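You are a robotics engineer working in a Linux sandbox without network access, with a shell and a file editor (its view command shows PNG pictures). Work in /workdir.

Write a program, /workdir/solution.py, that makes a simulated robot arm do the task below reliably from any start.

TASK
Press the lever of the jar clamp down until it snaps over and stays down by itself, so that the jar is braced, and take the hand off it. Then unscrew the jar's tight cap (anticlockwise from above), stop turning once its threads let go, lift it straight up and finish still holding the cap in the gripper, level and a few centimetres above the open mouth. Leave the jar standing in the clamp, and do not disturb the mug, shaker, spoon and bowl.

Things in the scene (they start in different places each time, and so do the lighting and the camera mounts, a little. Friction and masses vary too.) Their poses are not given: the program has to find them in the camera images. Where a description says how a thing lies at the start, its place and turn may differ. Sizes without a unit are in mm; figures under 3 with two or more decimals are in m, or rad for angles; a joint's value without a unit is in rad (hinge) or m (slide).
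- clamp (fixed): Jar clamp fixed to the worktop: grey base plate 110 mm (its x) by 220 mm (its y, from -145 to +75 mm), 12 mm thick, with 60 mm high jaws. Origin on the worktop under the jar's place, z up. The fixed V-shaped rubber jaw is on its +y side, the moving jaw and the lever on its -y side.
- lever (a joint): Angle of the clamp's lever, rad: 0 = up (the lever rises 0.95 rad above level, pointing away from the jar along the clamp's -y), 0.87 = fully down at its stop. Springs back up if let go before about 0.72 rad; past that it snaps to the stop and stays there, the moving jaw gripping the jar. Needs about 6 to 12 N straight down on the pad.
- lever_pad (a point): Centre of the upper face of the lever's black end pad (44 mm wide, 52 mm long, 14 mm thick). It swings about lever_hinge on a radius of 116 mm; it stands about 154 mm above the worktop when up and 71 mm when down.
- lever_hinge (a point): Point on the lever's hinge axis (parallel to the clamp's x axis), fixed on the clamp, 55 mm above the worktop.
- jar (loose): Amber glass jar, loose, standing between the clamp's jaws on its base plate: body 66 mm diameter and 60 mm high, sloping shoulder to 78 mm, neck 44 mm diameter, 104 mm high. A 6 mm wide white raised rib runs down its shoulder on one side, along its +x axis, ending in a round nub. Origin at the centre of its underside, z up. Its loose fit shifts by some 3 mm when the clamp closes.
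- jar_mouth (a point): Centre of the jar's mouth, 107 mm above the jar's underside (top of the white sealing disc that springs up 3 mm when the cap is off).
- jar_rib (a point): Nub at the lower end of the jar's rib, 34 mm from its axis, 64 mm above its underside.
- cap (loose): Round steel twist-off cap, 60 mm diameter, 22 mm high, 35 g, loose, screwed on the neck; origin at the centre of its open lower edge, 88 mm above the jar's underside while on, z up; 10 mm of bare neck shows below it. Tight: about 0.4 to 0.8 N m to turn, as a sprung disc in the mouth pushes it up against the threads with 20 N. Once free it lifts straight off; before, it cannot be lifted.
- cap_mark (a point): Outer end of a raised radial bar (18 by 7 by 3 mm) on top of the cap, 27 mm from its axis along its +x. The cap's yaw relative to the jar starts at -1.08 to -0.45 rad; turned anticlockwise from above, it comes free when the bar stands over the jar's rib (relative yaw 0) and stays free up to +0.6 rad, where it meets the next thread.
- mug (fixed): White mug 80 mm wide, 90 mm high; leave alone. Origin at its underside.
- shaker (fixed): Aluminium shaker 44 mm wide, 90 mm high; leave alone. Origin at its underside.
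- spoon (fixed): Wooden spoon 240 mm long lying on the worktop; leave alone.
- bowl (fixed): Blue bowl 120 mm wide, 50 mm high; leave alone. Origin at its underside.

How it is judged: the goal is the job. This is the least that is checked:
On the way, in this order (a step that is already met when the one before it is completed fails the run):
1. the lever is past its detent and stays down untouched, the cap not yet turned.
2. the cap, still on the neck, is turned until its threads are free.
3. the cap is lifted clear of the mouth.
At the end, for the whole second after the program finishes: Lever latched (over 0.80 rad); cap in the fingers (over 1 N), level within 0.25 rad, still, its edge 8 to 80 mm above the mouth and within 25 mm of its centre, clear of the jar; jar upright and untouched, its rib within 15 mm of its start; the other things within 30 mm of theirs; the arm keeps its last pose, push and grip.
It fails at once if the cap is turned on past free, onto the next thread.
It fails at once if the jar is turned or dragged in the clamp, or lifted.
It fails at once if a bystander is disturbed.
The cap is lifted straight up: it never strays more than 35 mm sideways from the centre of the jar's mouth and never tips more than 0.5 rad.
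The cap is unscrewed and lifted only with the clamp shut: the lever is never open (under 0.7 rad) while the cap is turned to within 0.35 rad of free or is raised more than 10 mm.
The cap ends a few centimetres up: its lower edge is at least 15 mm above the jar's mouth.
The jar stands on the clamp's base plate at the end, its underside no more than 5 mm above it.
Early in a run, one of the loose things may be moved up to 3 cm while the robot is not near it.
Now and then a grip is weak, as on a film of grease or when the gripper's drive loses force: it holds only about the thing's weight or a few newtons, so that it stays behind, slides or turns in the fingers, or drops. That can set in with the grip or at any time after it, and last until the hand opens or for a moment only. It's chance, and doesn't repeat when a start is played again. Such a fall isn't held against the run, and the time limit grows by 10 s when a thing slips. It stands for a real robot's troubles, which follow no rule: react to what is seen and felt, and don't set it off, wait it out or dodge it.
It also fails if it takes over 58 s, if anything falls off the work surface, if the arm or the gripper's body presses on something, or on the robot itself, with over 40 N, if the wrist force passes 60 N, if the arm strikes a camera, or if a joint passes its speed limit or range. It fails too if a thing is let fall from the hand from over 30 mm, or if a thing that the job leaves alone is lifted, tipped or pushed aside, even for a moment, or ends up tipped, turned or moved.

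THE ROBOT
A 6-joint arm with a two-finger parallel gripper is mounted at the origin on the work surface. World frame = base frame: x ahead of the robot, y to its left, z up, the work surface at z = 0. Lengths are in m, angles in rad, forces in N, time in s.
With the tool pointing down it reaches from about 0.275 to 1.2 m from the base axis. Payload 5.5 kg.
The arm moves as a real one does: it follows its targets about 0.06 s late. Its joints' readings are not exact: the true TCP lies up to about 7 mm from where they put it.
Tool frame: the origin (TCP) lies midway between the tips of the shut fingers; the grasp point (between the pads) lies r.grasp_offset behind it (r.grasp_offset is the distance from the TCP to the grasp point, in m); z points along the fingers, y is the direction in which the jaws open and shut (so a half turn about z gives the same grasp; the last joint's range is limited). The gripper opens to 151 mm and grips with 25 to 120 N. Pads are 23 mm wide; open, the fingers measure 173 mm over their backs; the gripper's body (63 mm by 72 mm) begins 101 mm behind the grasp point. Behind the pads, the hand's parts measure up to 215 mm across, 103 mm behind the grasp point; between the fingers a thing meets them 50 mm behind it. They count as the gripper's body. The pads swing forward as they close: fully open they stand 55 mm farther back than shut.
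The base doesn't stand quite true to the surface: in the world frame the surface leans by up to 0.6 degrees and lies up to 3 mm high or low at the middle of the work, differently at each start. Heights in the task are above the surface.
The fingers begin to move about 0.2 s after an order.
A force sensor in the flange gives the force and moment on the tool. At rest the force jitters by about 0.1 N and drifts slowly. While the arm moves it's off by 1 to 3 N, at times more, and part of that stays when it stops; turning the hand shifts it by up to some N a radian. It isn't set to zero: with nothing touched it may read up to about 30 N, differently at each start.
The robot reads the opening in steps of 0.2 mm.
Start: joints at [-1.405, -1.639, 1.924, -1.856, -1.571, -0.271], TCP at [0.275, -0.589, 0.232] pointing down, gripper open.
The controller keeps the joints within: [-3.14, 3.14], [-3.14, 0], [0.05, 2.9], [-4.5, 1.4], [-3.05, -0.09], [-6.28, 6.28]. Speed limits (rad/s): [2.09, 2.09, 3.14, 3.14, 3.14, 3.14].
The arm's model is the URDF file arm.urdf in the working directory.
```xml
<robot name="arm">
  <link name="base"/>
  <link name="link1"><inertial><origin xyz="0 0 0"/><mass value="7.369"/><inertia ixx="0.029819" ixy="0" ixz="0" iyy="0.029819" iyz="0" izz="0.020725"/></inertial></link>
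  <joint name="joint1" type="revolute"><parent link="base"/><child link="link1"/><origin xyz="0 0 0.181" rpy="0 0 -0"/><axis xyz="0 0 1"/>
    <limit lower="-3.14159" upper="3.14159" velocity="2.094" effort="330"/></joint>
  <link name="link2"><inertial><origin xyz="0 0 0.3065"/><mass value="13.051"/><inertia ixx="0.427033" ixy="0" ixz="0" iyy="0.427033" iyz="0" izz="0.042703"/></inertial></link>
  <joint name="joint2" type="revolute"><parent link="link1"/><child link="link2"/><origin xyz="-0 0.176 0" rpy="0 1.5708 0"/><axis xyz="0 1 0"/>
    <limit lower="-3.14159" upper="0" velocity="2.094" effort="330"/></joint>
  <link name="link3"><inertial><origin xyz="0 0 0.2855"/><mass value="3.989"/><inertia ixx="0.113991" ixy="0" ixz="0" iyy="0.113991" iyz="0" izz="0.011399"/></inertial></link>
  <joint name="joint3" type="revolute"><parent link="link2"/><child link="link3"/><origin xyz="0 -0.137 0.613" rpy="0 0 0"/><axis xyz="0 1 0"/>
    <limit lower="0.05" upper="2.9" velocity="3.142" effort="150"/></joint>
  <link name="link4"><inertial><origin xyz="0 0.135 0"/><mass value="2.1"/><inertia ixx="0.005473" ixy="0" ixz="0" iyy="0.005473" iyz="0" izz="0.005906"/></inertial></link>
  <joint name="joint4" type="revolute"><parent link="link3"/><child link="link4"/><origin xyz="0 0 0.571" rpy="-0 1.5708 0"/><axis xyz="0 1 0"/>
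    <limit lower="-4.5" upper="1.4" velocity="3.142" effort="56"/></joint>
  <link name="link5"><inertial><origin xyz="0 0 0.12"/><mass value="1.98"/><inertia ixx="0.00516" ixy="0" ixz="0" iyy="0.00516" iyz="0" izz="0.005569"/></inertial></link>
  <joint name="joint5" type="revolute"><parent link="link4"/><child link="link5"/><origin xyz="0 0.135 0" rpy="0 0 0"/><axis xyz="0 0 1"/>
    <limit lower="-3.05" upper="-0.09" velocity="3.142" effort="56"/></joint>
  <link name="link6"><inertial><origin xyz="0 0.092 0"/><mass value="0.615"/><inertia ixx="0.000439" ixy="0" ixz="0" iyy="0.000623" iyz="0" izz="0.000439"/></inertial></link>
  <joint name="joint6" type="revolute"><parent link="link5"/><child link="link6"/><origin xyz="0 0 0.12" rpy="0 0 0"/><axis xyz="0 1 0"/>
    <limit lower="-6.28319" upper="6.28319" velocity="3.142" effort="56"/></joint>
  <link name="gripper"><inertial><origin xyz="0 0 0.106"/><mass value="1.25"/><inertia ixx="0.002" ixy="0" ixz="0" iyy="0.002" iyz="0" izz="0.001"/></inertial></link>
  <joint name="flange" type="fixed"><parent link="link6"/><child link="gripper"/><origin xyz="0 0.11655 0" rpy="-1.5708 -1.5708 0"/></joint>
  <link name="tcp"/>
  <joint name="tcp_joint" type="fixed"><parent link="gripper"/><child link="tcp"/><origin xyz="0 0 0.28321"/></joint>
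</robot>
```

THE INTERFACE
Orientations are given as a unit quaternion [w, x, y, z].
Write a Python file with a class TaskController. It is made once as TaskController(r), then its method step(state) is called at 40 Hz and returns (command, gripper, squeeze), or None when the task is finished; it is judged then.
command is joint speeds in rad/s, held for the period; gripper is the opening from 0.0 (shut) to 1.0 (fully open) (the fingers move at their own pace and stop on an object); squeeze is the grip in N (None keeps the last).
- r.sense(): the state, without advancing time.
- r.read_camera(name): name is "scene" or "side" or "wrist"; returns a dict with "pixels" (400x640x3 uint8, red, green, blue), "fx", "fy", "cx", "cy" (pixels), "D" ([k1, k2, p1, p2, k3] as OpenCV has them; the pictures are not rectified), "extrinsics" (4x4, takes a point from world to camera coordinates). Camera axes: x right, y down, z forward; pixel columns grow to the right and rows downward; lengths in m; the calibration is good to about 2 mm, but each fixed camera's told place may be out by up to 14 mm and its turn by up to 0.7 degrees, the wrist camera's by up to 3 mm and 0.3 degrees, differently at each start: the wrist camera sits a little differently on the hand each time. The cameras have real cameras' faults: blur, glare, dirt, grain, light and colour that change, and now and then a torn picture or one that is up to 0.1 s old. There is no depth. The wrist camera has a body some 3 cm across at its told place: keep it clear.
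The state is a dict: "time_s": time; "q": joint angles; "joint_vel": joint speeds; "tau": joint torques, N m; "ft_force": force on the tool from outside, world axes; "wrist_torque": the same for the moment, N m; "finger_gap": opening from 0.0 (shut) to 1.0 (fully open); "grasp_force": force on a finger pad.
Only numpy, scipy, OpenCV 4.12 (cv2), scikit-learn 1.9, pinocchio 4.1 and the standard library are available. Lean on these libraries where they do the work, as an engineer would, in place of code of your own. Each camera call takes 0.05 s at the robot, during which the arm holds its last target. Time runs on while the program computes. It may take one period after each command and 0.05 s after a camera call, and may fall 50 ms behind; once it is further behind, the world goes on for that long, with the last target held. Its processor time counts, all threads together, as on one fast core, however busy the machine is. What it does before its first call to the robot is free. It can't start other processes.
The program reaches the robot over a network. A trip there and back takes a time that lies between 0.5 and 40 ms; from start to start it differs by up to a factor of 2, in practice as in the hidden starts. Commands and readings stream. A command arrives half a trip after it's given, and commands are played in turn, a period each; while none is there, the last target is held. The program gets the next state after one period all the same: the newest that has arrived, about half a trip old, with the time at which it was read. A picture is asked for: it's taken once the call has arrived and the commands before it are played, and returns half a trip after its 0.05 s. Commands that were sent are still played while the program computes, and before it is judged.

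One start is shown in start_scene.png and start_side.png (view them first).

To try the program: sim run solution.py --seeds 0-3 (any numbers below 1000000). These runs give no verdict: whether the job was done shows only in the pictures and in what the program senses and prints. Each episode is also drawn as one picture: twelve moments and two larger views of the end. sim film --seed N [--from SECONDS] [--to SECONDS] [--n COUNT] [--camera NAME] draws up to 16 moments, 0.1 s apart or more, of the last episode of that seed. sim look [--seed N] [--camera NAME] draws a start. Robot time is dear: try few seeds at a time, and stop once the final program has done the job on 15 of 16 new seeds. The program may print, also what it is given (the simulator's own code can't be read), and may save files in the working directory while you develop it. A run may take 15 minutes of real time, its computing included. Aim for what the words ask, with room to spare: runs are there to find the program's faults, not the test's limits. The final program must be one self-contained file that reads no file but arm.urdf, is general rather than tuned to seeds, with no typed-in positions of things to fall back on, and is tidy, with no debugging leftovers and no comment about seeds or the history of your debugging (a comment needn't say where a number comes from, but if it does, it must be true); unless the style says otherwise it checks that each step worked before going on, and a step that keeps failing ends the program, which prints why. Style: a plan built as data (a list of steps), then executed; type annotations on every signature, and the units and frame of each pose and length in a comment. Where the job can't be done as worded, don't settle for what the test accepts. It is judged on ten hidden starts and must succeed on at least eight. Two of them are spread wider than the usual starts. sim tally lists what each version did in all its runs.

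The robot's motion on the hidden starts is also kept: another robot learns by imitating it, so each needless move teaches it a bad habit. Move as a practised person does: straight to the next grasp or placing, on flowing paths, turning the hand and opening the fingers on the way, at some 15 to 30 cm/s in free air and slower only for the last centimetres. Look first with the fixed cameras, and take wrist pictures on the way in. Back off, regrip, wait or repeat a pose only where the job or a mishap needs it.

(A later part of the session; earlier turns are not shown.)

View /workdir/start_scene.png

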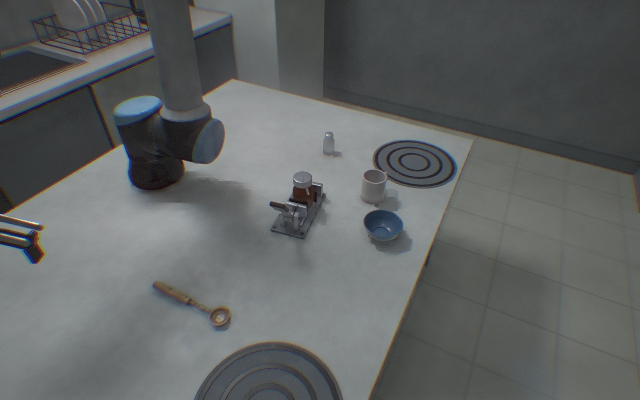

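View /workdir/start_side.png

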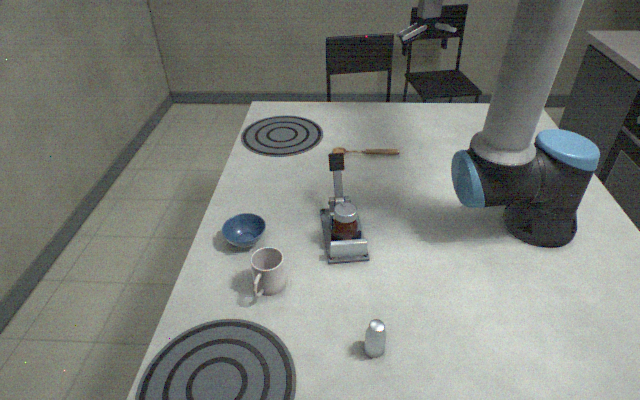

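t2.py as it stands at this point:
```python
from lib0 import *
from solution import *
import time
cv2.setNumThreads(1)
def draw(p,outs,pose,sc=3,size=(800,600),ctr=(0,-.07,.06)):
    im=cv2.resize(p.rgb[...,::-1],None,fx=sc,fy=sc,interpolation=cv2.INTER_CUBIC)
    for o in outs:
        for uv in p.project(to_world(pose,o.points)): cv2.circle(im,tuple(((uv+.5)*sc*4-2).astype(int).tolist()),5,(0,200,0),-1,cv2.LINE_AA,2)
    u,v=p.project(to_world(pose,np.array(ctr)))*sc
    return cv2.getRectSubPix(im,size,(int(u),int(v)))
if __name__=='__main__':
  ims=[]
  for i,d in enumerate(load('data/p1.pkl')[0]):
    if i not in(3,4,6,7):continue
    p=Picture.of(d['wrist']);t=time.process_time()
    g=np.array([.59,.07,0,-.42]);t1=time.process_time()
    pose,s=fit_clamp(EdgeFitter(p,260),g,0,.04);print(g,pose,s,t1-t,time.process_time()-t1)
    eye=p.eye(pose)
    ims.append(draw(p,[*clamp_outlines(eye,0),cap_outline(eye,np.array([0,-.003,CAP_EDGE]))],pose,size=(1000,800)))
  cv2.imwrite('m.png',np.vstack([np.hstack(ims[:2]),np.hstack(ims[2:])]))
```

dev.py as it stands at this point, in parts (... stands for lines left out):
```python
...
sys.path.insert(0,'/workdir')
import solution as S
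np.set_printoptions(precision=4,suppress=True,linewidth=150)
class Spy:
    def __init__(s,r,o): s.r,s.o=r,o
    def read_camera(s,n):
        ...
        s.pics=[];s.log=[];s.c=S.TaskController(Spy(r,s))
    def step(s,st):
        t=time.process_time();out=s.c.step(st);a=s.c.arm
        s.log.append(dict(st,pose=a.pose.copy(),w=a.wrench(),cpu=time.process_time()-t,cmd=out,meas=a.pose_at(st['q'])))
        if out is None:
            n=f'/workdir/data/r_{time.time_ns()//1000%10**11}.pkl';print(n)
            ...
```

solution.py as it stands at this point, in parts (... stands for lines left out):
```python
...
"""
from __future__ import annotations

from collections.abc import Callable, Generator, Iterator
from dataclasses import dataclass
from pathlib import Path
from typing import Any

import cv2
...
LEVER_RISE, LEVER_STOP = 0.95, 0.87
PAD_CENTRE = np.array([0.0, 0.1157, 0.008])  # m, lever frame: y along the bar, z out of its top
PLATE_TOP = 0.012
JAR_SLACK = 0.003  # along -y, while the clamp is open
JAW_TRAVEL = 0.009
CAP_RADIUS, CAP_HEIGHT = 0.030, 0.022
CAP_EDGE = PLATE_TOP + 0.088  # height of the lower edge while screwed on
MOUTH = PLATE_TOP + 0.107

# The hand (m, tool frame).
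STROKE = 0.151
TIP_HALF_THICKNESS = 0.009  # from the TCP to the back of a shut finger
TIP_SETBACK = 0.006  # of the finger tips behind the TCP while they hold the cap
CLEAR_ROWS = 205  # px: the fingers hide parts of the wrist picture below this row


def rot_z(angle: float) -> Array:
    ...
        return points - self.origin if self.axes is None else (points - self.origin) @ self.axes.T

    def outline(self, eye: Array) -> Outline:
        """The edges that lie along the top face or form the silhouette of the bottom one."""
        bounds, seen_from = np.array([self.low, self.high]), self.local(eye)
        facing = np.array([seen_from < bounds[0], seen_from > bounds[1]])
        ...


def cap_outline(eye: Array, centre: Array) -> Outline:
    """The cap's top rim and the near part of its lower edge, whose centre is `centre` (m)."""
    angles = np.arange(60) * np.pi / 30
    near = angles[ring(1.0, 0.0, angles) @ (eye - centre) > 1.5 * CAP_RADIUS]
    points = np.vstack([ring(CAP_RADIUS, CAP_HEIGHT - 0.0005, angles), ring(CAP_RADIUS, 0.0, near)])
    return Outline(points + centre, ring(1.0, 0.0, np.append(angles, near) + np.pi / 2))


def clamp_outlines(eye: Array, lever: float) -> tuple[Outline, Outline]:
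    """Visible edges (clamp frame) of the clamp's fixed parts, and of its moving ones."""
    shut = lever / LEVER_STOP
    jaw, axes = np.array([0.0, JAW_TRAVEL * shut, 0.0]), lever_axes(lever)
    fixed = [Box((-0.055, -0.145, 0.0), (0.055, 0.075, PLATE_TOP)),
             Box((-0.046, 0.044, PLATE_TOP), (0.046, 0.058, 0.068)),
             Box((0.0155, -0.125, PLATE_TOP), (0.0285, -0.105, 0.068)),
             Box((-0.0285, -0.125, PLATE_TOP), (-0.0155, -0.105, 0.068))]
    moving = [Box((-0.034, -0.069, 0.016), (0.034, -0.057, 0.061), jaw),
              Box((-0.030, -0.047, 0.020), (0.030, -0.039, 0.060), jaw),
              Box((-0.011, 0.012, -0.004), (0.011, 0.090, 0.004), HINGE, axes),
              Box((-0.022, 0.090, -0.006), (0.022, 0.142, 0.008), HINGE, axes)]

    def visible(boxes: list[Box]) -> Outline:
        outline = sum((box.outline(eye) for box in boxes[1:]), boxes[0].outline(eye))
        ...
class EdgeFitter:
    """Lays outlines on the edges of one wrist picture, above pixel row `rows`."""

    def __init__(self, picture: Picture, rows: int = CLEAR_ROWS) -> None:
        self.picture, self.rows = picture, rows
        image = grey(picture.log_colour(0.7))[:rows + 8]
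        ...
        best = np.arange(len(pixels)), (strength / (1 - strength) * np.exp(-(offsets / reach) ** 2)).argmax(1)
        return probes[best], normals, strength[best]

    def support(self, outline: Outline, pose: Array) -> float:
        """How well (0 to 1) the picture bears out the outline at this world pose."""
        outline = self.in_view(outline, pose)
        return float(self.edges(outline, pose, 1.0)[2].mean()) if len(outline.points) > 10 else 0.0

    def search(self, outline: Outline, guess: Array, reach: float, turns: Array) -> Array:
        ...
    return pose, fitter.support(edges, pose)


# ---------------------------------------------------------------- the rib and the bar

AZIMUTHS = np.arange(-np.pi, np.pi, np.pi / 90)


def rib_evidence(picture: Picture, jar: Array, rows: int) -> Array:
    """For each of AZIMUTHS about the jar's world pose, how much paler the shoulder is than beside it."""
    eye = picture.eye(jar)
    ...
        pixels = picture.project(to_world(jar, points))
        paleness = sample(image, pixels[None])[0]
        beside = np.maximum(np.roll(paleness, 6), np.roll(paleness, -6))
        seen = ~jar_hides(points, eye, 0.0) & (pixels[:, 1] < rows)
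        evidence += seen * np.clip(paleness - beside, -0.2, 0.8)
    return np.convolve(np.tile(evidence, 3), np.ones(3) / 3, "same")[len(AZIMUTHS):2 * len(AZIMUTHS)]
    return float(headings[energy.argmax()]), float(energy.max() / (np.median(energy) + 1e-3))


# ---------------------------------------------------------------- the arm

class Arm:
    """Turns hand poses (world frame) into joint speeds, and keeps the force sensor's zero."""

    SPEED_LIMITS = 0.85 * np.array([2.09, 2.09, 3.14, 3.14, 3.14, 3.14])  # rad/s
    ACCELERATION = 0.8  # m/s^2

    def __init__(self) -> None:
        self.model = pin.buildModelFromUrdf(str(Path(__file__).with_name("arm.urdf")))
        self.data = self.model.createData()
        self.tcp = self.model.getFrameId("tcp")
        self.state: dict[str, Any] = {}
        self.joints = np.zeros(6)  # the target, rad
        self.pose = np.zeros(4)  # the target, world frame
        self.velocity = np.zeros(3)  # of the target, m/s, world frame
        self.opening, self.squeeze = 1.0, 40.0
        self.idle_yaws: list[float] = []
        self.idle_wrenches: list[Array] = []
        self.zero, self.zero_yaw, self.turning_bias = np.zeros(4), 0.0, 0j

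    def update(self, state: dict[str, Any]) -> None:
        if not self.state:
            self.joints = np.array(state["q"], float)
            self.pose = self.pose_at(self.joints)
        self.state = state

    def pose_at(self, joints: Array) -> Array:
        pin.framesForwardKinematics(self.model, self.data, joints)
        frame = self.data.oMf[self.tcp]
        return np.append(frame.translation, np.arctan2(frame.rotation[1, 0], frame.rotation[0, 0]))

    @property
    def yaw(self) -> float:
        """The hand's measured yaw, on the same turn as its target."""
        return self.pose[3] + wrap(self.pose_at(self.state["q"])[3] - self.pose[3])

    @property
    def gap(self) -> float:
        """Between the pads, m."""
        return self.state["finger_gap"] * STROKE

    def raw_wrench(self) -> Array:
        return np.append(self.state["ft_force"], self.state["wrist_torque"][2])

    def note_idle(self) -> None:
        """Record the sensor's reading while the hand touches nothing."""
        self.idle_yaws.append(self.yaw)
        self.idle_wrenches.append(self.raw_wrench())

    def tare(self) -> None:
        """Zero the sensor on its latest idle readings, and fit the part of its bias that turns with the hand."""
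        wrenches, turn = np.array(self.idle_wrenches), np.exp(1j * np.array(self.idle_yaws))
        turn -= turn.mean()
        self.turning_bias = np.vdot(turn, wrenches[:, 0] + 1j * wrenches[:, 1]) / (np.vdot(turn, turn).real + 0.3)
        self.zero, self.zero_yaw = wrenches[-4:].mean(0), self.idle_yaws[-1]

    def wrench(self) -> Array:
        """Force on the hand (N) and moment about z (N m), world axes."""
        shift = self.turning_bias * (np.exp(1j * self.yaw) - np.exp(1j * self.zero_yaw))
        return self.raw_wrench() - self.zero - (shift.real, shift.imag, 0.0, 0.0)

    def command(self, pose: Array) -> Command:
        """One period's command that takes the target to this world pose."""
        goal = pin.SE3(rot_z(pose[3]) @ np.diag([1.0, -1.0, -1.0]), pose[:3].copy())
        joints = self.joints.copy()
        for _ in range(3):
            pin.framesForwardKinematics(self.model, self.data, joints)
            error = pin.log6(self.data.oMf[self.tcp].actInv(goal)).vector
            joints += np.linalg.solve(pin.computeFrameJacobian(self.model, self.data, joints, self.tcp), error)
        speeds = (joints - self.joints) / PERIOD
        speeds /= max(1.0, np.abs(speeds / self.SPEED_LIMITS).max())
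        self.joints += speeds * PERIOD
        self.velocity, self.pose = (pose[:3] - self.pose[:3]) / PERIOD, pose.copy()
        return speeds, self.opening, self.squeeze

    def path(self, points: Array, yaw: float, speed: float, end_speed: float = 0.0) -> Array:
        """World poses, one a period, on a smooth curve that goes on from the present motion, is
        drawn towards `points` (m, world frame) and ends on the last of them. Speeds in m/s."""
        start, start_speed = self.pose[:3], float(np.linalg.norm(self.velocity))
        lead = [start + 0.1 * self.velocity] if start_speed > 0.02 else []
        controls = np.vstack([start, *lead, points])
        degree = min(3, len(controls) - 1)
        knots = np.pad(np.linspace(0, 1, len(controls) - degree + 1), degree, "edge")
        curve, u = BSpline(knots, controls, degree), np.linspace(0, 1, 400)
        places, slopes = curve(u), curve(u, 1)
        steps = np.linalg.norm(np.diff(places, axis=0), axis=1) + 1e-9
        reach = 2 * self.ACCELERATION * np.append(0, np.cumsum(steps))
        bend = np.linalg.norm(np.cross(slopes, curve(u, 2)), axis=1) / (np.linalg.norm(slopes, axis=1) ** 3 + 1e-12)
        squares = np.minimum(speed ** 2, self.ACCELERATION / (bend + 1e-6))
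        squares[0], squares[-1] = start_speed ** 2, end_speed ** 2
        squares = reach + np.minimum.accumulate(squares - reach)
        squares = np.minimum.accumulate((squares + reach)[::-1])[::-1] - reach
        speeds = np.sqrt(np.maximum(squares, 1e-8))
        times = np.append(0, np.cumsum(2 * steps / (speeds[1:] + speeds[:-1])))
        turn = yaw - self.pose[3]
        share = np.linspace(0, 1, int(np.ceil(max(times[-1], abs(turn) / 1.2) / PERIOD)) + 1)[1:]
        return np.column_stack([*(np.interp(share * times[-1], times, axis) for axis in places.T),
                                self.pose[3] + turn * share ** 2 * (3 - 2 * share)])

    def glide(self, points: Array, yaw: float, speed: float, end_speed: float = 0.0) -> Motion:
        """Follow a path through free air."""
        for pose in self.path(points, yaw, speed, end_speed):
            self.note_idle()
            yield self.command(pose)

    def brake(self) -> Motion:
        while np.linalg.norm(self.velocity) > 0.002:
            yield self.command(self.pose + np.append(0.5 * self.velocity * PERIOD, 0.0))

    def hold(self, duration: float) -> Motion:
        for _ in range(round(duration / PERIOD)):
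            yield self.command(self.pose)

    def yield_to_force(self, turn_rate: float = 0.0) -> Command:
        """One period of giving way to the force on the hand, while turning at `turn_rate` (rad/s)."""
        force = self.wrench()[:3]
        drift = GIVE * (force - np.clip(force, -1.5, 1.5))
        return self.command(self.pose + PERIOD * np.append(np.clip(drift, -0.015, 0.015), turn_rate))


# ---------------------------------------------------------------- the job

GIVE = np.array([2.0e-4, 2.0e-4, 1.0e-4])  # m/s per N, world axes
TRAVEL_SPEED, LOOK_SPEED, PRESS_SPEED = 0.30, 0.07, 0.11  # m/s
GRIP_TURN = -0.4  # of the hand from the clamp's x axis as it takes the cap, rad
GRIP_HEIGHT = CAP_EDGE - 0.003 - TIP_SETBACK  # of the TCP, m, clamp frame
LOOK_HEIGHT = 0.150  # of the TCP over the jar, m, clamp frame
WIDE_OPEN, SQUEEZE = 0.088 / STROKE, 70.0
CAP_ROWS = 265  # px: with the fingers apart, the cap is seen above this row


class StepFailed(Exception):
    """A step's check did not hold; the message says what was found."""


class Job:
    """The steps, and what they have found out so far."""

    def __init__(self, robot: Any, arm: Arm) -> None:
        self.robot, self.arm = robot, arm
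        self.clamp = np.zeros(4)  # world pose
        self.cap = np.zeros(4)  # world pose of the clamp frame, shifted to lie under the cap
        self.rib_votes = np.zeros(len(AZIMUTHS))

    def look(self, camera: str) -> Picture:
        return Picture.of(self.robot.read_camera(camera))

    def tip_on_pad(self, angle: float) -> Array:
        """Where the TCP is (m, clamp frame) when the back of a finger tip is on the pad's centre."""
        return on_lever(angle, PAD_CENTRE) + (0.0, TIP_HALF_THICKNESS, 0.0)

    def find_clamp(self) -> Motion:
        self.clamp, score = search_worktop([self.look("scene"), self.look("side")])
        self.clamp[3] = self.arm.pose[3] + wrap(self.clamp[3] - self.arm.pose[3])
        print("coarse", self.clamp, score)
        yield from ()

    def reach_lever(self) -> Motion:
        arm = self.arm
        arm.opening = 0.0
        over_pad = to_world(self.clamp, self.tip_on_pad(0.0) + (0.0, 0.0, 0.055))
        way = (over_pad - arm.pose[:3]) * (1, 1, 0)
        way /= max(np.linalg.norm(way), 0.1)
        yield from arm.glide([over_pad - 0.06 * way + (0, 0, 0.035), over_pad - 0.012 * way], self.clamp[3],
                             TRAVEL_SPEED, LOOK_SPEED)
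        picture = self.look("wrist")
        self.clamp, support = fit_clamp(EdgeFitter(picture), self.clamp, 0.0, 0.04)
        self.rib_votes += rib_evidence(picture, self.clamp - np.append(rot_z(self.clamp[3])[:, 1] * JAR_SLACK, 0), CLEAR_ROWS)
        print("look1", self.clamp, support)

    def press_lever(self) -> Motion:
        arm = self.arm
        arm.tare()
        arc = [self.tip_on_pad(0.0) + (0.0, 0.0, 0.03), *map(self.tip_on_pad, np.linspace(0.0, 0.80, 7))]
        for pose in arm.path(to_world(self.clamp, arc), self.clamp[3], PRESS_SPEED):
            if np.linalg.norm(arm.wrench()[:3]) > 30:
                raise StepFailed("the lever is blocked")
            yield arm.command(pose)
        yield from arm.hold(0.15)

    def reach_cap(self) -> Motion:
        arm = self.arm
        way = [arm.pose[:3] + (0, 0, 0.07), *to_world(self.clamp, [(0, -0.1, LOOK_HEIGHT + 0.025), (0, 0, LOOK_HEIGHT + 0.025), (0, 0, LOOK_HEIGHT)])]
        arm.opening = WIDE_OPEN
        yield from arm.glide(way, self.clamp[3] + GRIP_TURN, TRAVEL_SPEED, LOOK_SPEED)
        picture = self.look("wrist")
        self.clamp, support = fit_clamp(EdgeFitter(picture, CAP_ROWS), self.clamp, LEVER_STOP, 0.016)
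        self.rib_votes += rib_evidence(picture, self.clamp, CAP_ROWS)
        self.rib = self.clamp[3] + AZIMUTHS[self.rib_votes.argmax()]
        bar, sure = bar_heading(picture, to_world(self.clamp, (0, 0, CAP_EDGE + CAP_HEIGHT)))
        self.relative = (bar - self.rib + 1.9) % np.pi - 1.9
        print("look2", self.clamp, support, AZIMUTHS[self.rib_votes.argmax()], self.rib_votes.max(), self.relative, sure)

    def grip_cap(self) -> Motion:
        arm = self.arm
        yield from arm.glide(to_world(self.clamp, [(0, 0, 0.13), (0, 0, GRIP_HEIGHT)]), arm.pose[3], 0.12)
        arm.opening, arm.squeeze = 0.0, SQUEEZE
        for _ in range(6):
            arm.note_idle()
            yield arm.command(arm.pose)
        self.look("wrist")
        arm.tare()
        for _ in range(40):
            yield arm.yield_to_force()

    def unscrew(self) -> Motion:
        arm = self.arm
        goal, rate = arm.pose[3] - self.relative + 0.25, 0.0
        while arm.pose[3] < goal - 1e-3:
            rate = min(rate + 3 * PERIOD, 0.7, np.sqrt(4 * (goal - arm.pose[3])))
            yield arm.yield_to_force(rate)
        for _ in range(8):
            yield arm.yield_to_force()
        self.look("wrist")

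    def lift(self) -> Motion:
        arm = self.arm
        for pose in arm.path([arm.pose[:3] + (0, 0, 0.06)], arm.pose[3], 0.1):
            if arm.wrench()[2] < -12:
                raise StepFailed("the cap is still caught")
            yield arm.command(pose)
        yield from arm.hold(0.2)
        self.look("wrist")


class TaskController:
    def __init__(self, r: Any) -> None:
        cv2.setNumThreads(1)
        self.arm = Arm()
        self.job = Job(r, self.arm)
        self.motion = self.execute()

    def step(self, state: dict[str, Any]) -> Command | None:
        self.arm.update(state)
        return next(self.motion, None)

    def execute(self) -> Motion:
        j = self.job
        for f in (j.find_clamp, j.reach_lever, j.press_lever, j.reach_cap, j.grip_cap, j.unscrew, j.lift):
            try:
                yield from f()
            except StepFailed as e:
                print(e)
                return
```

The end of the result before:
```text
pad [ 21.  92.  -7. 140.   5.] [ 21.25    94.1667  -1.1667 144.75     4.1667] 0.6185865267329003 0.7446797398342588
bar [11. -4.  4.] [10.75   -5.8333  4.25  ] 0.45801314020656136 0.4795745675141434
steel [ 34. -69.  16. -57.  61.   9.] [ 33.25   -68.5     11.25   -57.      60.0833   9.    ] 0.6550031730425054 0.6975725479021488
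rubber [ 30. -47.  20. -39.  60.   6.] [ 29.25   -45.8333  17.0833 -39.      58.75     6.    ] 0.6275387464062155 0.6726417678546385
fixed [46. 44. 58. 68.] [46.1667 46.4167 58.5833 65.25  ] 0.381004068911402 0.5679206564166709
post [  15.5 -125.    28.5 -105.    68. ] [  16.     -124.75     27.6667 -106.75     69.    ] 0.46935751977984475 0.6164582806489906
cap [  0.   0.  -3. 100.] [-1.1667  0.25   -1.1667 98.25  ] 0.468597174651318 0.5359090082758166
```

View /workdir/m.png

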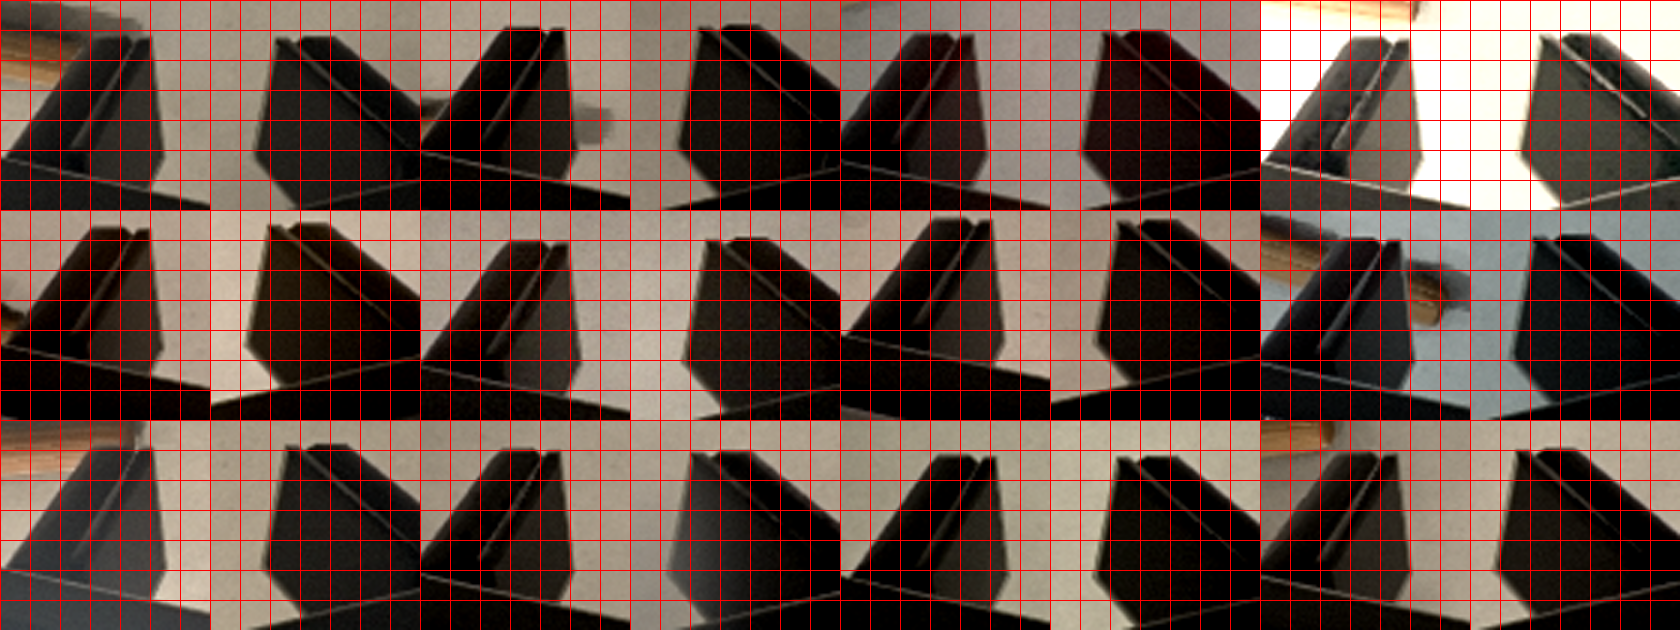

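```bash
cd /workdir; python - <<'E'
s=open('solution.py').read()
def rep(a,b):
    global s
    assert s.count(a)==1,a
    s=s.replace(a,b)
rep("from collections.abc import Callable, Generator, Iterator","from collections.abc import Callable, Generator")
rep('''JAR_SLACK = 0.003  # along -y, while the clamp is open
JAW_TRAVEL = 0.009
''','''JAR_SLACK = 0.002  # the jar stands about this far along -y while the clamp is open
''')
rep('''MOUTH = PLATE_TOP + 0.107
''','''MOUTH = PLATE_TOP + 0.107
DISC_TRAVEL = 0.003  # by which the sprung disc raises the freed cap
CAP_START = (-1.08, -0.45)  # range of the cap's yaw from the rib, rad; it is free from 0 to 0.6
''')
rep('''CLEAR_ROWS = 205  # px: the fingers hide parts of the wrist picture below this row
''','''
# Rows of the wrist picture (px) above which the fingers hide little.
ROWS_SHUT, ROWS_OPEN, ROWS_HOLDING = 205, 265, 295
''')
rep("rows: int = CLEAR_ROWS","rows: int")
rep('''    shut = lever / LEVER_STOP
    jaw, axes = np.array([0.0, JAW_TRAVEL * shut, 0.0]), lever_axes(lever)
''','''    shut, axes = lever / LEVER_STOP, lever_axes(lever)
''')
rep('''             Box((-0.046, 0.044, PLATE_TOP), (0.046, 0.058, 0.068)),
             Box((0.0155, -0.125, PLATE_TOP), (0.0285, -0.105, 0.068)),
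             Box((-0.0285, -0.125, PLATE_TOP), (-0.0155, -0.105, 0.068))]
    moving = [Box((-0.034, -0.069, 0.016), (0.034, -0.057, 0.061), jaw),
              Box((-0.030, -0.047, 0.020), (0.030, -0.039, 0.060), jaw),
              Box((-0.011, 0.012, -0.004), (0.011, 0.090, 0.004), HINGE, axes),
              Box((-0.022, 0.090, -0.006), (0.022, 0.142, 0.008), HINGE, axes)]
''','''             Box((-0.046, 0.046, PLATE_TOP), (0.046, 0.0585, 0.066)),
             Box((0.016, -0.125, PLATE_TOP), (0.028, -0.106, 0.069)),
             Box((-0.028, -0.125, PLATE_TOP), (-0.016, -0.106, 0.069))]
    moving = [Box((-0.0335, -0.0685, 0.013), (0.0335, -0.057, 0.060), np.array([0.0, 0.009 * shut, 0.0])),
              Box((-0.0295, -0.046, 0.017), (0.0295, -0.039, 0.059), np.array([0.0, 0.006 * shut, 0.0])),
              Box((-0.011, 0.012, -0.005), (0.011, 0.094, 0.004), HINGE, axes),
              Box((-0.0215, 0.094, -0.002), (0.0215, 0.1445, 0.0045), HINGE, axes)]
''')
rep("CAP_HEIGHT - 0.0005","CAP_HEIGHT - 0.0015")
rep('''The cap's top rim and the near part of its lower edge, whose centre is `centre` (m)."""''','''The cap's rounded top rim and the near part of its lower edge, whose centre is `centre` (m)."""''')
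rep('''    """The edges that lie along the top face or form the silhouette of the bottom one."""'''.replace('    """','"""'),'''"""The top face's edges, and the lower edges of the sides that face `eye` (m, clamp frame)."""''')
a=s.index('# ---------------------------------------------------------------- the rib and the bar')
s=s[:a]+'''def lever_is_down(fitter: EdgeFitter, clamp: Array) -> bool:
    """Whether the lever and the moving jaw look more shut than open, at this world pose of the clamp."""
    eye = fitter.picture.eye(clamp)
    down, up = (fitter.support(clamp_outlines(eye, angle)[1], clamp) for angle in (LEVER_STOP, 0.0))
    return down > up


def fit_cap(fitter: EdgeFitter, guess: Array, reach: float) -> tuple[Array, float]:
    """The centre of the level cap's lower edge (m, world frame) within `reach` of `guess`, and its support."""
    pose = np.append(guess, 0.0)
    outline = cap_outline(fitter.picture.eye(pose), np.zeros(3))
    elsewhere = fitter.search(outline, pose, reach, np.zeros(1))
    fits = [fitter.fit(outline, start, np.array([0.001, 0.001, 0.0003, 1e-4])) for start in (pose, elsewhere)]
    supports = [fitter.support(outline, fit) for fit in fits]
    best = int(supports[1] > supports[0] + 0.1)
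    return fits[best][:3], supports[best]


def cap_has_slipped(fitter: EdgeFitter, expected: Array) -> bool:
    """Whether the held cap has slid down or tipped about the jaws' axis. `expected` is the world pose
    that its lower edge would have without that, with the hand's yaw."""
    outline = cap_outline(fitter.picture.eye(expected), np.zeros(3))
    middle = np.array([0.0, 0.0, CAP_HEIGHT / 2])
    slides, tilts = np.arange(-0.003, 0.028, 0.002), np.arange(-4, 5) * 0.1
    supports = np.zeros((len(tilts), len(slides)))
    for row, tilt in zip(supports, tilts):
        turn = pin.rpy.rpyToMatrix(0.0, tilt, 0.0).T
        tipped = Outline((outline.points - middle) @ turn + middle, outline.tangents @ turn)
        row[:] = [fitter.support(tipped, expected - (0, 0, slide, 0), 2.0) for slide in slides]
    in_place = supports[np.abs(tilts) < 0.15][:, slides < 0.006]
    return bool(supports.max() > in_place.max() + 0.06)


'''+s[a:]
rep('''    def support(self, outline: Outline, pose: Array) -> float:
        """How well (0 to 1) the picture bears out the outline at this world pose."""''','''    def support(self, outline: Outline, pose: Array, reach: float = 1.0) -> float:
        """How well (0 to 1) edges within `reach` px bear out the outline at this world pose."""''')
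rep("self.edges(outline, pose, 1.0)[2]","self.edges(outline, pose, reach)[2]")
rep("def rib_evidence(picture: Picture, jar: Array, rows: int)","def rib_evidence(picture: Picture, jar: Array)")
rep("(pixels[:, 1] < rows)","(pixels[:, 1] < ROWS_SHUT)")
a=s.index('# ---------------------------------------------------------------- the arm')
s=s[:a]+'''# ---------------------------------------------------------------- the arm

class StepFailed(Exception):
    """A step's check did not hold; the message says what was found."""


class Arm:
    """Turns hand poses (world frame) into joint speeds, and keeps the force sensor's zero."""

    SPEED_LIMITS = 0.85 * np.array([2.09, 2.09, 3.14, 3.14, 3.14, 3.14])  # rad/s
    ACCELERATION = 0.8  # m/s^2
    GIVE = np.array([2.5e-4, 2.5e-4, 1.6e-4])  # m/s per N, world axes
    FORCE_LIMIT = 28.0  # N

    def __init__(self) -> None:
        self.model = pin.buildModelFromUrdf("arm.urdf")
        self.data = self.model.createData()
        self.tcp = self.model.getFrameId("tcp")
        self.state: dict[str, Any] = {}
        self.joints = np.zeros(6)  # the target, rad
        self.pose = np.zeros(4)  # the target, world frame
        self.velocity = np.zeros(3)  # of the target, m/s, world frame
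        self.opening = 1.0
        self.idle_yaws: list[float] = []
        self.idle_wrenches: list[Array] = []
        self.zero, self.zero_yaw, self.turning_bias = np.zeros(3), 0.0, 0j

    def update(self, state: dict[str, Any]) -> None:
        first, self.state = not self.state, state
        if first:
            self.joints = np.array(state["q"], float)
            self.pose = self.pose_at(self.joints)
            self.note_idle()
            self.tare()

    def pose_at(self, joints: Array) -> Array:
        pin.framesForwardKinematics(self.model, self.data, joints)
        frame = self.data.oMf[self.tcp]
        return np.append(frame.translation, np.arctan2(frame.rotation[1, 0], frame.rotation[0, 0]))

    @property
    def yaw(self) -> float:
        """The hand's measured yaw, on the same turn as its target."""
        return self.pose[3] + wrap(self.pose_at(self.state["q"])[3] - self.pose[3])

    @property
    def gap(self) -> float:
        """Between the pads, m."""
        return self.state["finger_gap"] * STROKE

    def note_idle(self) -> None:
        """Record the force sensor's reading while the hand touches nothing."""
        self.idle_yaws.append(self.yaw)
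        self.idle_forces.append(np.array(self.state["ft_force"]))

    def tare(self) -> None:
        """Zero the sensor on its latest idle readings, and fit the part of its bias that turns with the hand."""
        forces, turn = np.array(self.idle_forces), np.exp(1j * np.array(self.idle_yaws))
        turn -= turn.mean()
        self.turning_bias = np.vdot(turn, forces[:, 0] + 1j * forces[:, 1]) / (np.vdot(turn, turn).real + 0.3)
        self.zero, self.zero_yaw = forces[-6:].mean(0), self.idle_yaws[-1]

    def force(self) -> Array:
        """On the hand, N, world axes."""
        shift = self.turning_bias * (np.exp(1j * self.yaw) - np.exp(1j * self.zero_yaw))
        return self.state["ft_force"] - self.zero - (shift.real, shift.imag, 0.0)

    def check_force(self) -> None:
        if np.linalg.norm(self.force()) > self.FORCE_LIMIT:
            raise StepFailed("the hand met something that does not give")

    def command(self, pose: Array) -> Command:
        """One period's command that takes the target to this world pose."""
        goal = pin.SE3(rot_z(pose[3]) @ np.diag([1.0, -1.0, -1.0]), pose[:3].copy())
        joints = self.joints.copy()
        for _ in range(3):
            pin.framesForwardKinematics(self.model, self.data, joints)
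            error = pin.log6(self.data.oMf[self.tcp].actInv(goal)).vector
            joints += np.linalg.solve(pin.computeFrameJacobian(self.model, self.data, joints, self.tcp), error)
        joints = np.clip(joints, self.model.lowerPositionLimit + 0.02, self.model.upperPositionLimit - 0.02)
        speeds = (joints - self.joints) / PERIOD
        speeds /= max(1.0, np.abs(speeds / self.SPEED_LIMITS).max())
        self.joints += speeds * PERIOD
        self.velocity, self.pose = (pose[:3] - self.pose[:3]) / PERIOD, pose.copy()
        return speeds, self.opening, SQUEEZE

    def drift(self, velocity: Array, turn_rate: float = 0.0) -> Command:
        """One period at this velocity (m/s, world frame) and rate of yaw (rad/s)."""
        return self.command(self.pose + PERIOD * np.append(velocity, turn_rate))

    def give_way(self, turn_rate: float = 0.0) -> Command:
        """One period of yielding to the force on the hand, while turning at `turn_rate` (rad/s)."""
        force = self.force()
        return self.drift(np.clip(self.GIVE * (force - np.clip(force, -1.5, 1.5)), -0.015, 0.015), turn_rate)

'''+s[s.index('    def path('):s.index('    def glide(')]+'''    def glide(self, points: Array, yaw: float, speed: float, end_speed: float = 0.0) -> Motion:
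        """Follow such a path through free air."""
        for pose in self.path(points, yaw, speed, end_speed):
            self.check_force()
            self.note_idle()
            yield self.command(pose)

    def brake(self) -> Motion:
        while np.linalg.norm(self.velocity) > 0.005:
            yield self.drift(0.5 * self.velocity)

    def hold(self, duration: float) -> Motion:
        for _ in range(round(duration / PERIOD)):
            yield self.command(self.pose)


# ---------------------------------------------------------------- the job

TRAVEL_SPEED, NEAR_SPEED, LOOK_SPEED = 0.30, 0.12, 0.07  # m/s
TURN_RATE, TURN_ACCELERATION = 0.8, 3.0  # rad/s, rad/s^2
PRESS_ANGLE = 0.80  # of the lever, between its detent and its stop, rad
GRIP_TURN = -0.4  # of the hand from the clamp's x axis, so that its camera sees the rib, rad
GRIP_DEPTH = 0.003 + TIP_SETBACK  # of the TCP below the cap's lower edge, m
LOOK_HEIGHT = 0.150  # of the TCP over the jar, m, clamp frame
END_HEIGHT = MOUTH + 0.040  # of the cap's lower edge, m, clamp frame
WIDE_OPEN = 0.088 / STROKE
RELEASE_PUSH = 12.0  # N: with this much of the disc's push on the hand, the threads have let go
PAST_RELEASE, PAST_RIB = 0.20, 0.28  # how far the cap is turned on when that is felt, or only seen, rad
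MIN_SUPPORT = 0.40  # for a fitted outline to be believed


class Job:
    """The steps and their recoveries, and what they have found out so far."""

    def __init__(self, robot: Any, arm: Arm) -> None:
        self.robot, self.arm = robot, arm
        self.clamp = np.zeros(4)  # world pose
        self.cap = np.zeros(3)  # centre of its lower edge while on the jar, m, world frame
        self.cap_in_hand = np.zeros(3)  # the same point from the TCP, m, axes of the hand's pose
        self.rib_votes = np.zeros(len(AZIMUTHS))
        self.rib: float | None = None  # world heading at which the bar frees the cap, rad
        self.cap_yaw = float(np.mean(CAP_START))  # from that heading, rad
        self.release_felt = False

    # Seeing and feeling

    def look(self, camera: str) -> Picture:
        return Picture.of(self.robot.read_camera(camera))

    def sight_clamp(self, lever: float, reach: float, rows: int) -> Motion:
        """Refine the clamp's pose from a wrist picture, stopping for more if it is unclear; returns its fitter."""
        for _ in range(3):
            fitter = EdgeFitter(self.look("wrist"), rows)
            pose, support = fit_clamp(fitter, self.clamp, lever, reach)
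            if support > MIN_SUPPORT:
                self.clamp = pose
                return fitter
            yield from self.arm.brake()
            yield from self.arm.hold(0.15)
            reach *= 1.4
        raise StepFailed(f"the wrist camera does not show the clamp as expected (support {support:.2f})")

    def read_cap_yaw(self, picture: Picture) -> None:
        """Update the cap's yaw from its bar. Without a clear rib the first reading counts as the middle of
        the starting range, and without a clear bar the yaw stays as reckoned from the hand's turning."""
        heading, clarity = bar_heading(picture, self.cap + (0.0, 0.0, CAP_HEIGHT))
        if clarity < 10:
            return
        if self.rib is None:
            rib = self.clamp[3] + AZIMUTHS[self.rib_votes.argmax()]
            seen = self.cap_yaw + wrap(2 * (heading - rib - self.cap_yaw)) / 2
            if self.rib_votes.max() > 2.0 and abs(seen - self.cap_yaw) < 0.45:
                self.cap_yaw = seen
            self.rib = heading - self.cap_yaw
        self.cap_yaw += wrap(2 * (heading - self.rib - self.cap_yaw)) / 2

    def holding(self) -> bool:
        return abs(self.arm.gap - 2 * CAP_RADIUS) < 0.006

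    def check_grip(self) -> None:
        if not self.holding():
            raise StepFailed(f"the cap is not between the fingers (gap {1e3 * self.arm.gap:.0f} mm)")
        if self.arm.state["grasp_force"] < 0.6 * SQUEEZE:
            raise StepFailed(f"the grip is weak ({self.arm.state['grasp_force']:.0f} N)")

    def tip_on_pad(self, angle: float, above: float = 0.0) -> Array:
        """The TCP (m, world frame) that puts the back of a finger tip `above` the pad's centre."""
        return to_world(self.clamp, on_lever(angle, PAD_CENTRE) + (0.0, TIP_HALF_THICKNESS, above))

    # Steps

    def find_clamp(self) -> Motion:
        self.clamp, score = search_worktop([self.look("scene"), self.look("side")])
        self.clamp[3] = self.arm.pose[3] + wrap(self.clamp[3] - self.arm.pose[3])
        if score < 2.8:
            yield from self.arm.hold(0.1)
            raise StepFailed(f"the fixed cameras show no clamp (score {score:.1f})")

    def reach_lever(self) -> Motion:
        """Swing in over the pad, shutting the fingers, and sight the clamp on the way down."""
        arm, over_pad = self.arm, self.tip_on_pad(0.0, 0.055)
        way = (over_pad - arm.pose[:3]) * (1, 1, 0)
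        way /= max(np.linalg.norm(way), 0.1)
        arm.opening = 0.0
        yield from arm.glide([over_pad - 0.06 * way + (0, 0, 0.035), over_pad - 0.012 * way], self.clamp[3],
                             TRAVEL_SPEED, LOOK_SPEED)
        yield from self.sight_clamp(0.0, 0.04, ROWS_SHUT)

    def press_lever(self) -> Motion:
        """Take the pad along its arc until it runs ahead of the finger tips."""
        arm, peak = self.arm, 0.0
        arm.tare()
        arc = [self.tip_on_pad(0.0, 0.03), *map(self.tip_on_pad, np.linspace(0.0, PRESS_ANGLE, 7))]
        for pose in arm.path(arc, self.clamp[3], NEAR_SPEED):
            arm.check_force()
            peak = max(peak, arm.force()[2])
            yield arm.command(pose)
        if peak < 3.0:
            raise StepFailed("the finger tips missed the pad")
        while arm.force()[2] > 0.5 * peak:
            arm.check_force()
            if arm.pose[2] < self.tip_on_pad(LEVER_STOP, -0.006)[2]:
                raise StepFailed("the lever did not snap over")
            yield arm.drift(np.array([0.0, 0.0, -0.015]))

    def reach_cap(self) -> Motion:
        """Swing over the jar, opening the fingers, and on the way down see that the lever has stayed."""
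        arm = self.arm
        over_jar = to_world(self.clamp, [(0, -0.1, LOOK_HEIGHT + 0.025), (0, 0, LOOK_HEIGHT + 0.025),
                                         (0, 0, LOOK_HEIGHT)])
        arm.opening = WIDE_OPEN
        yield from arm.glide([self.tip_on_pad(0.4), *over_jar], self.clamp[3] + GRIP_TURN, TRAVEL_SPEED, LOOK_SPEED)
        fitter = yield from self.sight_clamp(LEVER_STOP, 0.016, ROWS_OPEN)
        if not lever_is_down(fitter, self.clamp):
            raise StepFailed("the lever has sprung back up")
        self.cap = fit_cap(fitter, to_world(self.clamp, (0, 0, CAP_EDGE)), 0.012)[0]
        self.rib_votes = rib_evidence(fitter.picture, np.append(self.cap - (0, 0, CAP_EDGE), self.clamp[3]))

    def grip_cap(self) -> Motion:
        """Come down around the cap, read its yaw while the fingers close, and let them centre the hand."""
        arm, place = self.arm, self.cap - (0.0, 0.0, GRIP_DEPTH)
        lined_up = np.append(place[:2], 0.7 * arm.pose[2] + 0.3 * place[2])
        poses = arm.path([lined_up, place], min(arm.pose[3], self.clamp[3] + 1.1), NEAR_SPEED)
        for k, pose in enumerate([*poses, *[poses[-1]] * 4]):
            arm.opening = 0.0 if k >= len(poses) - 3 else WIDE_OPEN
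            arm.check_force()
            arm.note_idle()
            yield arm.command(pose)
        arm.tare()
        picture = self.look("wrist")
        self.cap = fit_cap(EdgeFitter(picture, ROWS_HOLDING), self.cap, 0.006)[0]
        self.cap_in_hand = (self.cap - arm.pose[:3]) @ rot_z(arm.pose[3])
        if self.rib is None:
            self.rib_votes += rib_evidence(picture, np.append(self.cap - (0, 0, CAP_EDGE), self.clamp[3]))
        self.read_cap_yaw(picture)
        pressed = 0.0
        for _ in range(round(1.0 / PERIOD)):
            pressed = pressed + PERIOD if arm.state["grasp_force"] > 5.0 else 0.0
            if pressed > 0.12:
                break
            yield arm.give_way()
        self.check_grip()

    def unscrew(self) -> Motion:
        """Turn until the disc's push comes onto the hand, and never far beyond where the bar meets the rib."""
        arm, rate = self.arm, 0.0
        left = PAST_RIB - self.cap_yaw
        on_threads = self.release_felt = False
        if self.cap_yaw > PAST_RIB / 2:
            return
        while left > 1e-3:
            self.check_grip()
            push = arm.force()[2]
            on_threads |= push < 0.7 * RELEASE_PUSH
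            if on_threads and push > RELEASE_PUSH and not self.release_felt:
                self.release_felt, left = True, arm.yaw + PAST_RELEASE - arm.pose[3]
            rate = min(rate + TURN_ACCELERATION * PERIOD, TURN_RATE,
                       np.sqrt(2 * TURN_ACCELERATION * left), left / PERIOD)
            left -= rate * PERIOD
            self.cap_yaw += rate * PERIOD
            yield arm.give_way(rate)
        self.release_felt &= bool(arm.force()[2] > 0.7 * RELEASE_PUSH)
        if not self.release_felt:
            yield from arm.hold(0.15)
            reckoned = self.cap_yaw
            self.read_cap_yaw(self.look("wrist"))
            if reckoned - self.cap_yaw > 0.1:
                raise StepFailed(f"the cap slipped {reckoned - self.cap_yaw:.2f} rad in the fingers")

    def try_cap(self) -> Motion:
        """Unless the threads were felt to let go, make sure that the cap follows a gentle pull."""
        for _ in range(0 if self.release_felt else round(0.6 / PERIOD)):
            self.check_grip()
            if self.arm.force()[2] < -8.0:
                if self.rib is not None:
                    self.rib += self.cap_yaw
                self.cap_yaw = 0.0
                raise StepFailed("the cap is still on its threads")
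            yield self.arm.drift(np.array([0.0, 0.0, 0.006]))

    def lift_cap(self) -> Motion:
        """Lift straight up, and see that the cap has come along and is level."""
        arm = self.arm
        top = np.append(arm.pose[:2], self.clamp[2] + END_HEIGHT - GRIP_DEPTH)
        for pose in arm.path([top], arm.pose[3], NEAR_SPEED):
            self.check_grip()
            if arm.force()[2] < -12.0:
                raise StepFailed("the cap is caught on the jar")
            yield arm.command(pose)
        yield from arm.hold(0.1)
        expected = np.append(to_world(arm.pose, self.cap_in_hand), arm.pose[3])
        slipped = cap_has_slipped(EdgeFitter(self.look("wrist"), ROWS_HOLDING), expected)
        yield arm.command(arm.pose)
        self.check_grip()
        if slipped:
            raise StepFailed("the cap has slid or tipped in the fingers")

    # Recoveries

    def stop(self) -> Motion:
        yield from self.arm.brake()

    def leave_lever(self) -> Motion:
        arm = self.arm
        way = [self.tip_on_pad(0.3), self.tip_on_pad(0.0, 0.04)]
        arm.velocity[:] = 0.0
        for pose in arm.path([point for point in way if point[2] > arm.pose[2]] or way[1:], arm.pose[3], NEAR_SPEED):
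            yield arm.command(pose)

    def let_go(self) -> Motion:
        """Open the fingers; if they were not on the cap, rise and find where it lies."""
        arm, was_holding = self.arm, self.holding()
        arm.opening = WIDE_OPEN
        for _ in range(round(1.5 / PERIOD)):
            if arm.gap > 2 * CAP_RADIUS + 0.02:
                break
            yield arm.give_way()
        if was_holding:
            return
        for pose in arm.path(to_world(self.clamp, [(0, 0, LOOK_HEIGHT)]), arm.pose[3], NEAR_SPEED):
            yield arm.command(pose)
        for _ in range(3):
            yield from arm.hold(0.15)
            on_disc = to_world(self.clamp, (0, 0, CAP_EDGE + DISC_TRAVEL))
            self.cap, support = fit_cap(EdgeFitter(self.look("wrist"), ROWS_OPEN), on_disc, 0.024)
            if support > 0.7 * MIN_SUPPORT:
                return
        raise StepFailed("the cap is no longer on the jar")

    def put_back(self) -> Motion:
        """Lower the cap onto the jar, if it is still in the fingers, and let go."""
        arm, seat = self.arm, self.clamp[2] + CAP_EDGE + DISC_TRAVEL - GRIP_DEPTH
        yield from arm.brake()
        speed = 0.0
        while self.holding() and arm.pose[2] > seat:
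            if speed > 0.02 and arm.force()[2] > 6.0:
                break
            speed = min(speed + arm.ACCELERATION * PERIOD, 0.08 if arm.pose[2] > seat + 0.03 else 0.025)
            yield arm.drift(np.array([0.0, 0.0, -speed]))
        yield from self.let_go()


# ---------------------------------------------------------------- the plan

@dataclass(frozen=True)
class Step:
    name: str
    act: Callable[[Job], Motion]
    recover: Callable[[Job], Motion]  # run when the step's check fails
    retry_from: str  # the step to go on with after that
    tries: int = 4


PLAN = [
    Step("find the clamp", Job.find_clamp, Job.stop, "find the clamp"),
    Step("reach the lever", Job.reach_lever, Job.stop, "find the clamp", tries=3),
    Step("press the lever", Job.press_lever, Job.leave_lever, "reach the lever", tries=3),
    Step("reach the cap", Job.reach_cap, Job.stop, "reach the lever", tries=3),
    Step("grip the cap", Job.grip_cap, Job.let_go, "grip the cap"),
    Step("unscrew the cap", Job.unscrew, Job.let_go, "grip the cap"),
    Step("try the cap", Job.try_cap, Job.let_go, "grip the cap"),
    Step("lift the cap", Job.lift_cap, Job.put_back, "grip the cap"),
]


def execute(plan: list[Step], job: Job) -> Motion:
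    names = [step.name for step in plan]
    failures = dict.fromkeys(names, 0)
    index = 0
    try:
        while index < len(plan):
            step = plan[index]
            try:
                yield from step.act(job)
                index += 1
            except StepFailed as failure:
                failures[step.name] += 1
                if failures[step.name] >= step.tries:
                    raise
                print(f"{job.arm.state['time_s']:.1f} s, {step.name}: {failure}; trying again")
                yield from step.recover(job)
                index = names.index(step.retry_from)
        print("Done: the lever is down and the cap is held above the mouth.")
    except StepFailed as failure:
        print(f"Giving up, could not {plan[index].name}: {failure}.")
        yield from job.stop()


class TaskController:
    def __init__(self, r: Any) -> None:
        cv2.setNumThreads(1)
        self.arm = Arm()
        self.job = Job(r, self.arm)
        self.motion = execute(PLAN, self.job)

    def step(self, state: dict[str, Any]) -> Command | None:
        self.arm.update(state)
        return next(self.motion, None)
'''
s=s.replace("idle_wrenches","idle_forces").replace("from pathlib import Path\n","")
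rep("STROKE = 0.151\n","STROKE = 0.151\nSQUEEZE = 70.0  # N\n")
open('solution.py','w').write(s)
d=open('dev.py').read()
d=d.replace("w=a.wrench()","w=np.append(a.force(),st['wrist_torque'][2])").replace("caller=","cap_yaw=j.cap_yaw,inhand=j.cap_in_hand.copy(),caller=")
d=d.replace("class Spy:","""def spy(n):
    f=getattr(S,n)
    def g(*a):
        r=f(*a);print(' ',n,r if n!='rib_evidence' else (S.AZIMUTHS[r.argmax()].round(2),r.max().round(1)));return r
    setattr(S,n,g)
for n in 'search_worktop fit_clamp fit_cap rib_evidence bar_heading'.split():spy(n)
class Spy:""").replace("print(n)","import os;print(n,os.getcwd(),'cap_yaw',round(s.c.job.cap_yaw,2),'felt',s.c.job.release_felt)")
open('dev.py','w').write(d)
E
cat > t5.py <<'E'
from t2 import *
import solution as S
for f in sorted(glob.glob('data/r_*')):
    d=pickle.load(open(f,'rb'));P=d['pics'];p=[Picture.of(c) for c in P]
    t=time.process_time()
    f1=EdgeFitter(p[2],205);c1,s1=fit_clamp(f1,P[2]['clamp'],0,.04);t1=time.process_time()
    f2=EdgeFitter(p[3],265);c2,s2=fit_clamp(f2,c1,.87,.016);ld=lever_is_down(f2,c2);cap,sc=fit_cap(f2,to_world(c2,(0,0,.1)),.012);t2=time.process_time()
    bad=[fit_clamp(f1,c1+e,0,.04)[1] for e in([.07,0,0,0],[0,.07,0,0],[0,-.07,0,0],[0,0,0,.5])]
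    cap3,s3=fit_cap(EdgeFitter(p[4],295),cap,.006)
    print(np.array([s1,s2,sc,s3]),'bad',np.array(bad),'lever',np.array([f2.support(clamp_outlines(p[3].eye(c2),a)[1],c2) for a in(.87,0)]),np.array([f1.support(clamp_outlines(p[2].eye(c1),a)[1],c1) for a in(.87,0)]),t1-t,t2-t1)
    print('   ',(c2-c1)*1e3,(cap-to_world(c2,(0,0,.1)))*1e3,(cap3-cap)*1e3)
    ih=(cap3-P[4]['pose'][:3])@rot_z(P[4]['pose'][3]);ex=np.append(to_world(P[-1]['pose'],ih),P[-1]['pose'][3]);F=EdgeFitter(p[-1],295)
    t=time.process_time();print('   slip',[cap_has_slipped(F,ex+[0,0,z,0]) for z in(0,.004,.008,.012,.02)],(time.process_time()-t)/5,np.array([F.support(cap_outline(p[-1].eye(ex),np.zeros(3)),ex-[0,0,z,0],2.) for z in np.arange(-.006,.026,.002)]).round(2))
E
OMP_NUM_THREADS=1 python t5.py
```

```text
[0.5085 0.5325 0.5775 0.5007] bad [0.1683 0.2313 0.2834 0.2097] lever [0.6993 0.2544] [0.1969 0.6649] 0.052137071000000035 0.05010297699999999
    [ 1.5592  0.4558  1.7137 -5.6769] [ 0.6652 -0.338  -0.1315] [-0.2628 -0.2534 -0.1539]
   slip [False, False, False, False, True] 0.030121532800000007 [0.73 0.75 0.74 0.68 0.64 0.52 0.46 0.44 0.46 0.47 0.47 0.48 0.44 0.41 0.4  0.37]
[0.6768 0.6678 0.7722 0.7434] bad [0.2614 0.305  0.3236 0.3209] lever [0.7354 0.3045] [0.2901 0.7057] 0.046490183999999934 0.04747551400000005
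    [ 0.8687  0.3779 -0.1709 -5.4597] [-0.7336 -0.1107 -0.1901] [-0.9916 -0.2392 -1.4257]
   slip [False, False, False, True, True] 0.030066176600000015 [0.63 0.64 0.76 0.78 0.77 0.72 0.68 0.62 0.56 0.54 0.58 0.6  0.57 0.56 0.58 0.57]
[0.6409 0.6917 0.7226 0.7102] bad [0.2273 0.2791 0.3256 0.2378] lever [0.6867 0.2833] [0.2321 0.6115] 0.039834025999999856 0.04503782200000006
    [-0.1578  2.1794 -0.7538 -3.5848] [-0.3948  0.0463 -0.0167] [-0.5271  0.3331 -0.1226]
   slip [False, False, False, True, True] 0.03033560099999999 [0.58 0.62 0.73 0.76 0.74 0.68 0.63 0.52 0.48 0.47 0.52 0.5  0.49 0.5  0.49 0.53]
[0.6467 0.6931 0.7206 0.7473] bad [0.3441 0.2705 0.3176 0.2662] lever [0.6883 0.2651] [0.3041 0.6839] 0.04961584699999988 0.047887865999999946
    [ 0.522   2.4377  0.9045 -8.4338] [-0.1726 -0.4879 -0.6759] [-0.7092 -0.4959 -1.3836]
   slip [False, False, True, True, True] 0.031196582000000018 [0.53 0.6  0.71 0.78 0.77 0.78 0.75 0.67 0.54 0.53 0.52 0.51 0.55 0.57 0.53 0.52]
```

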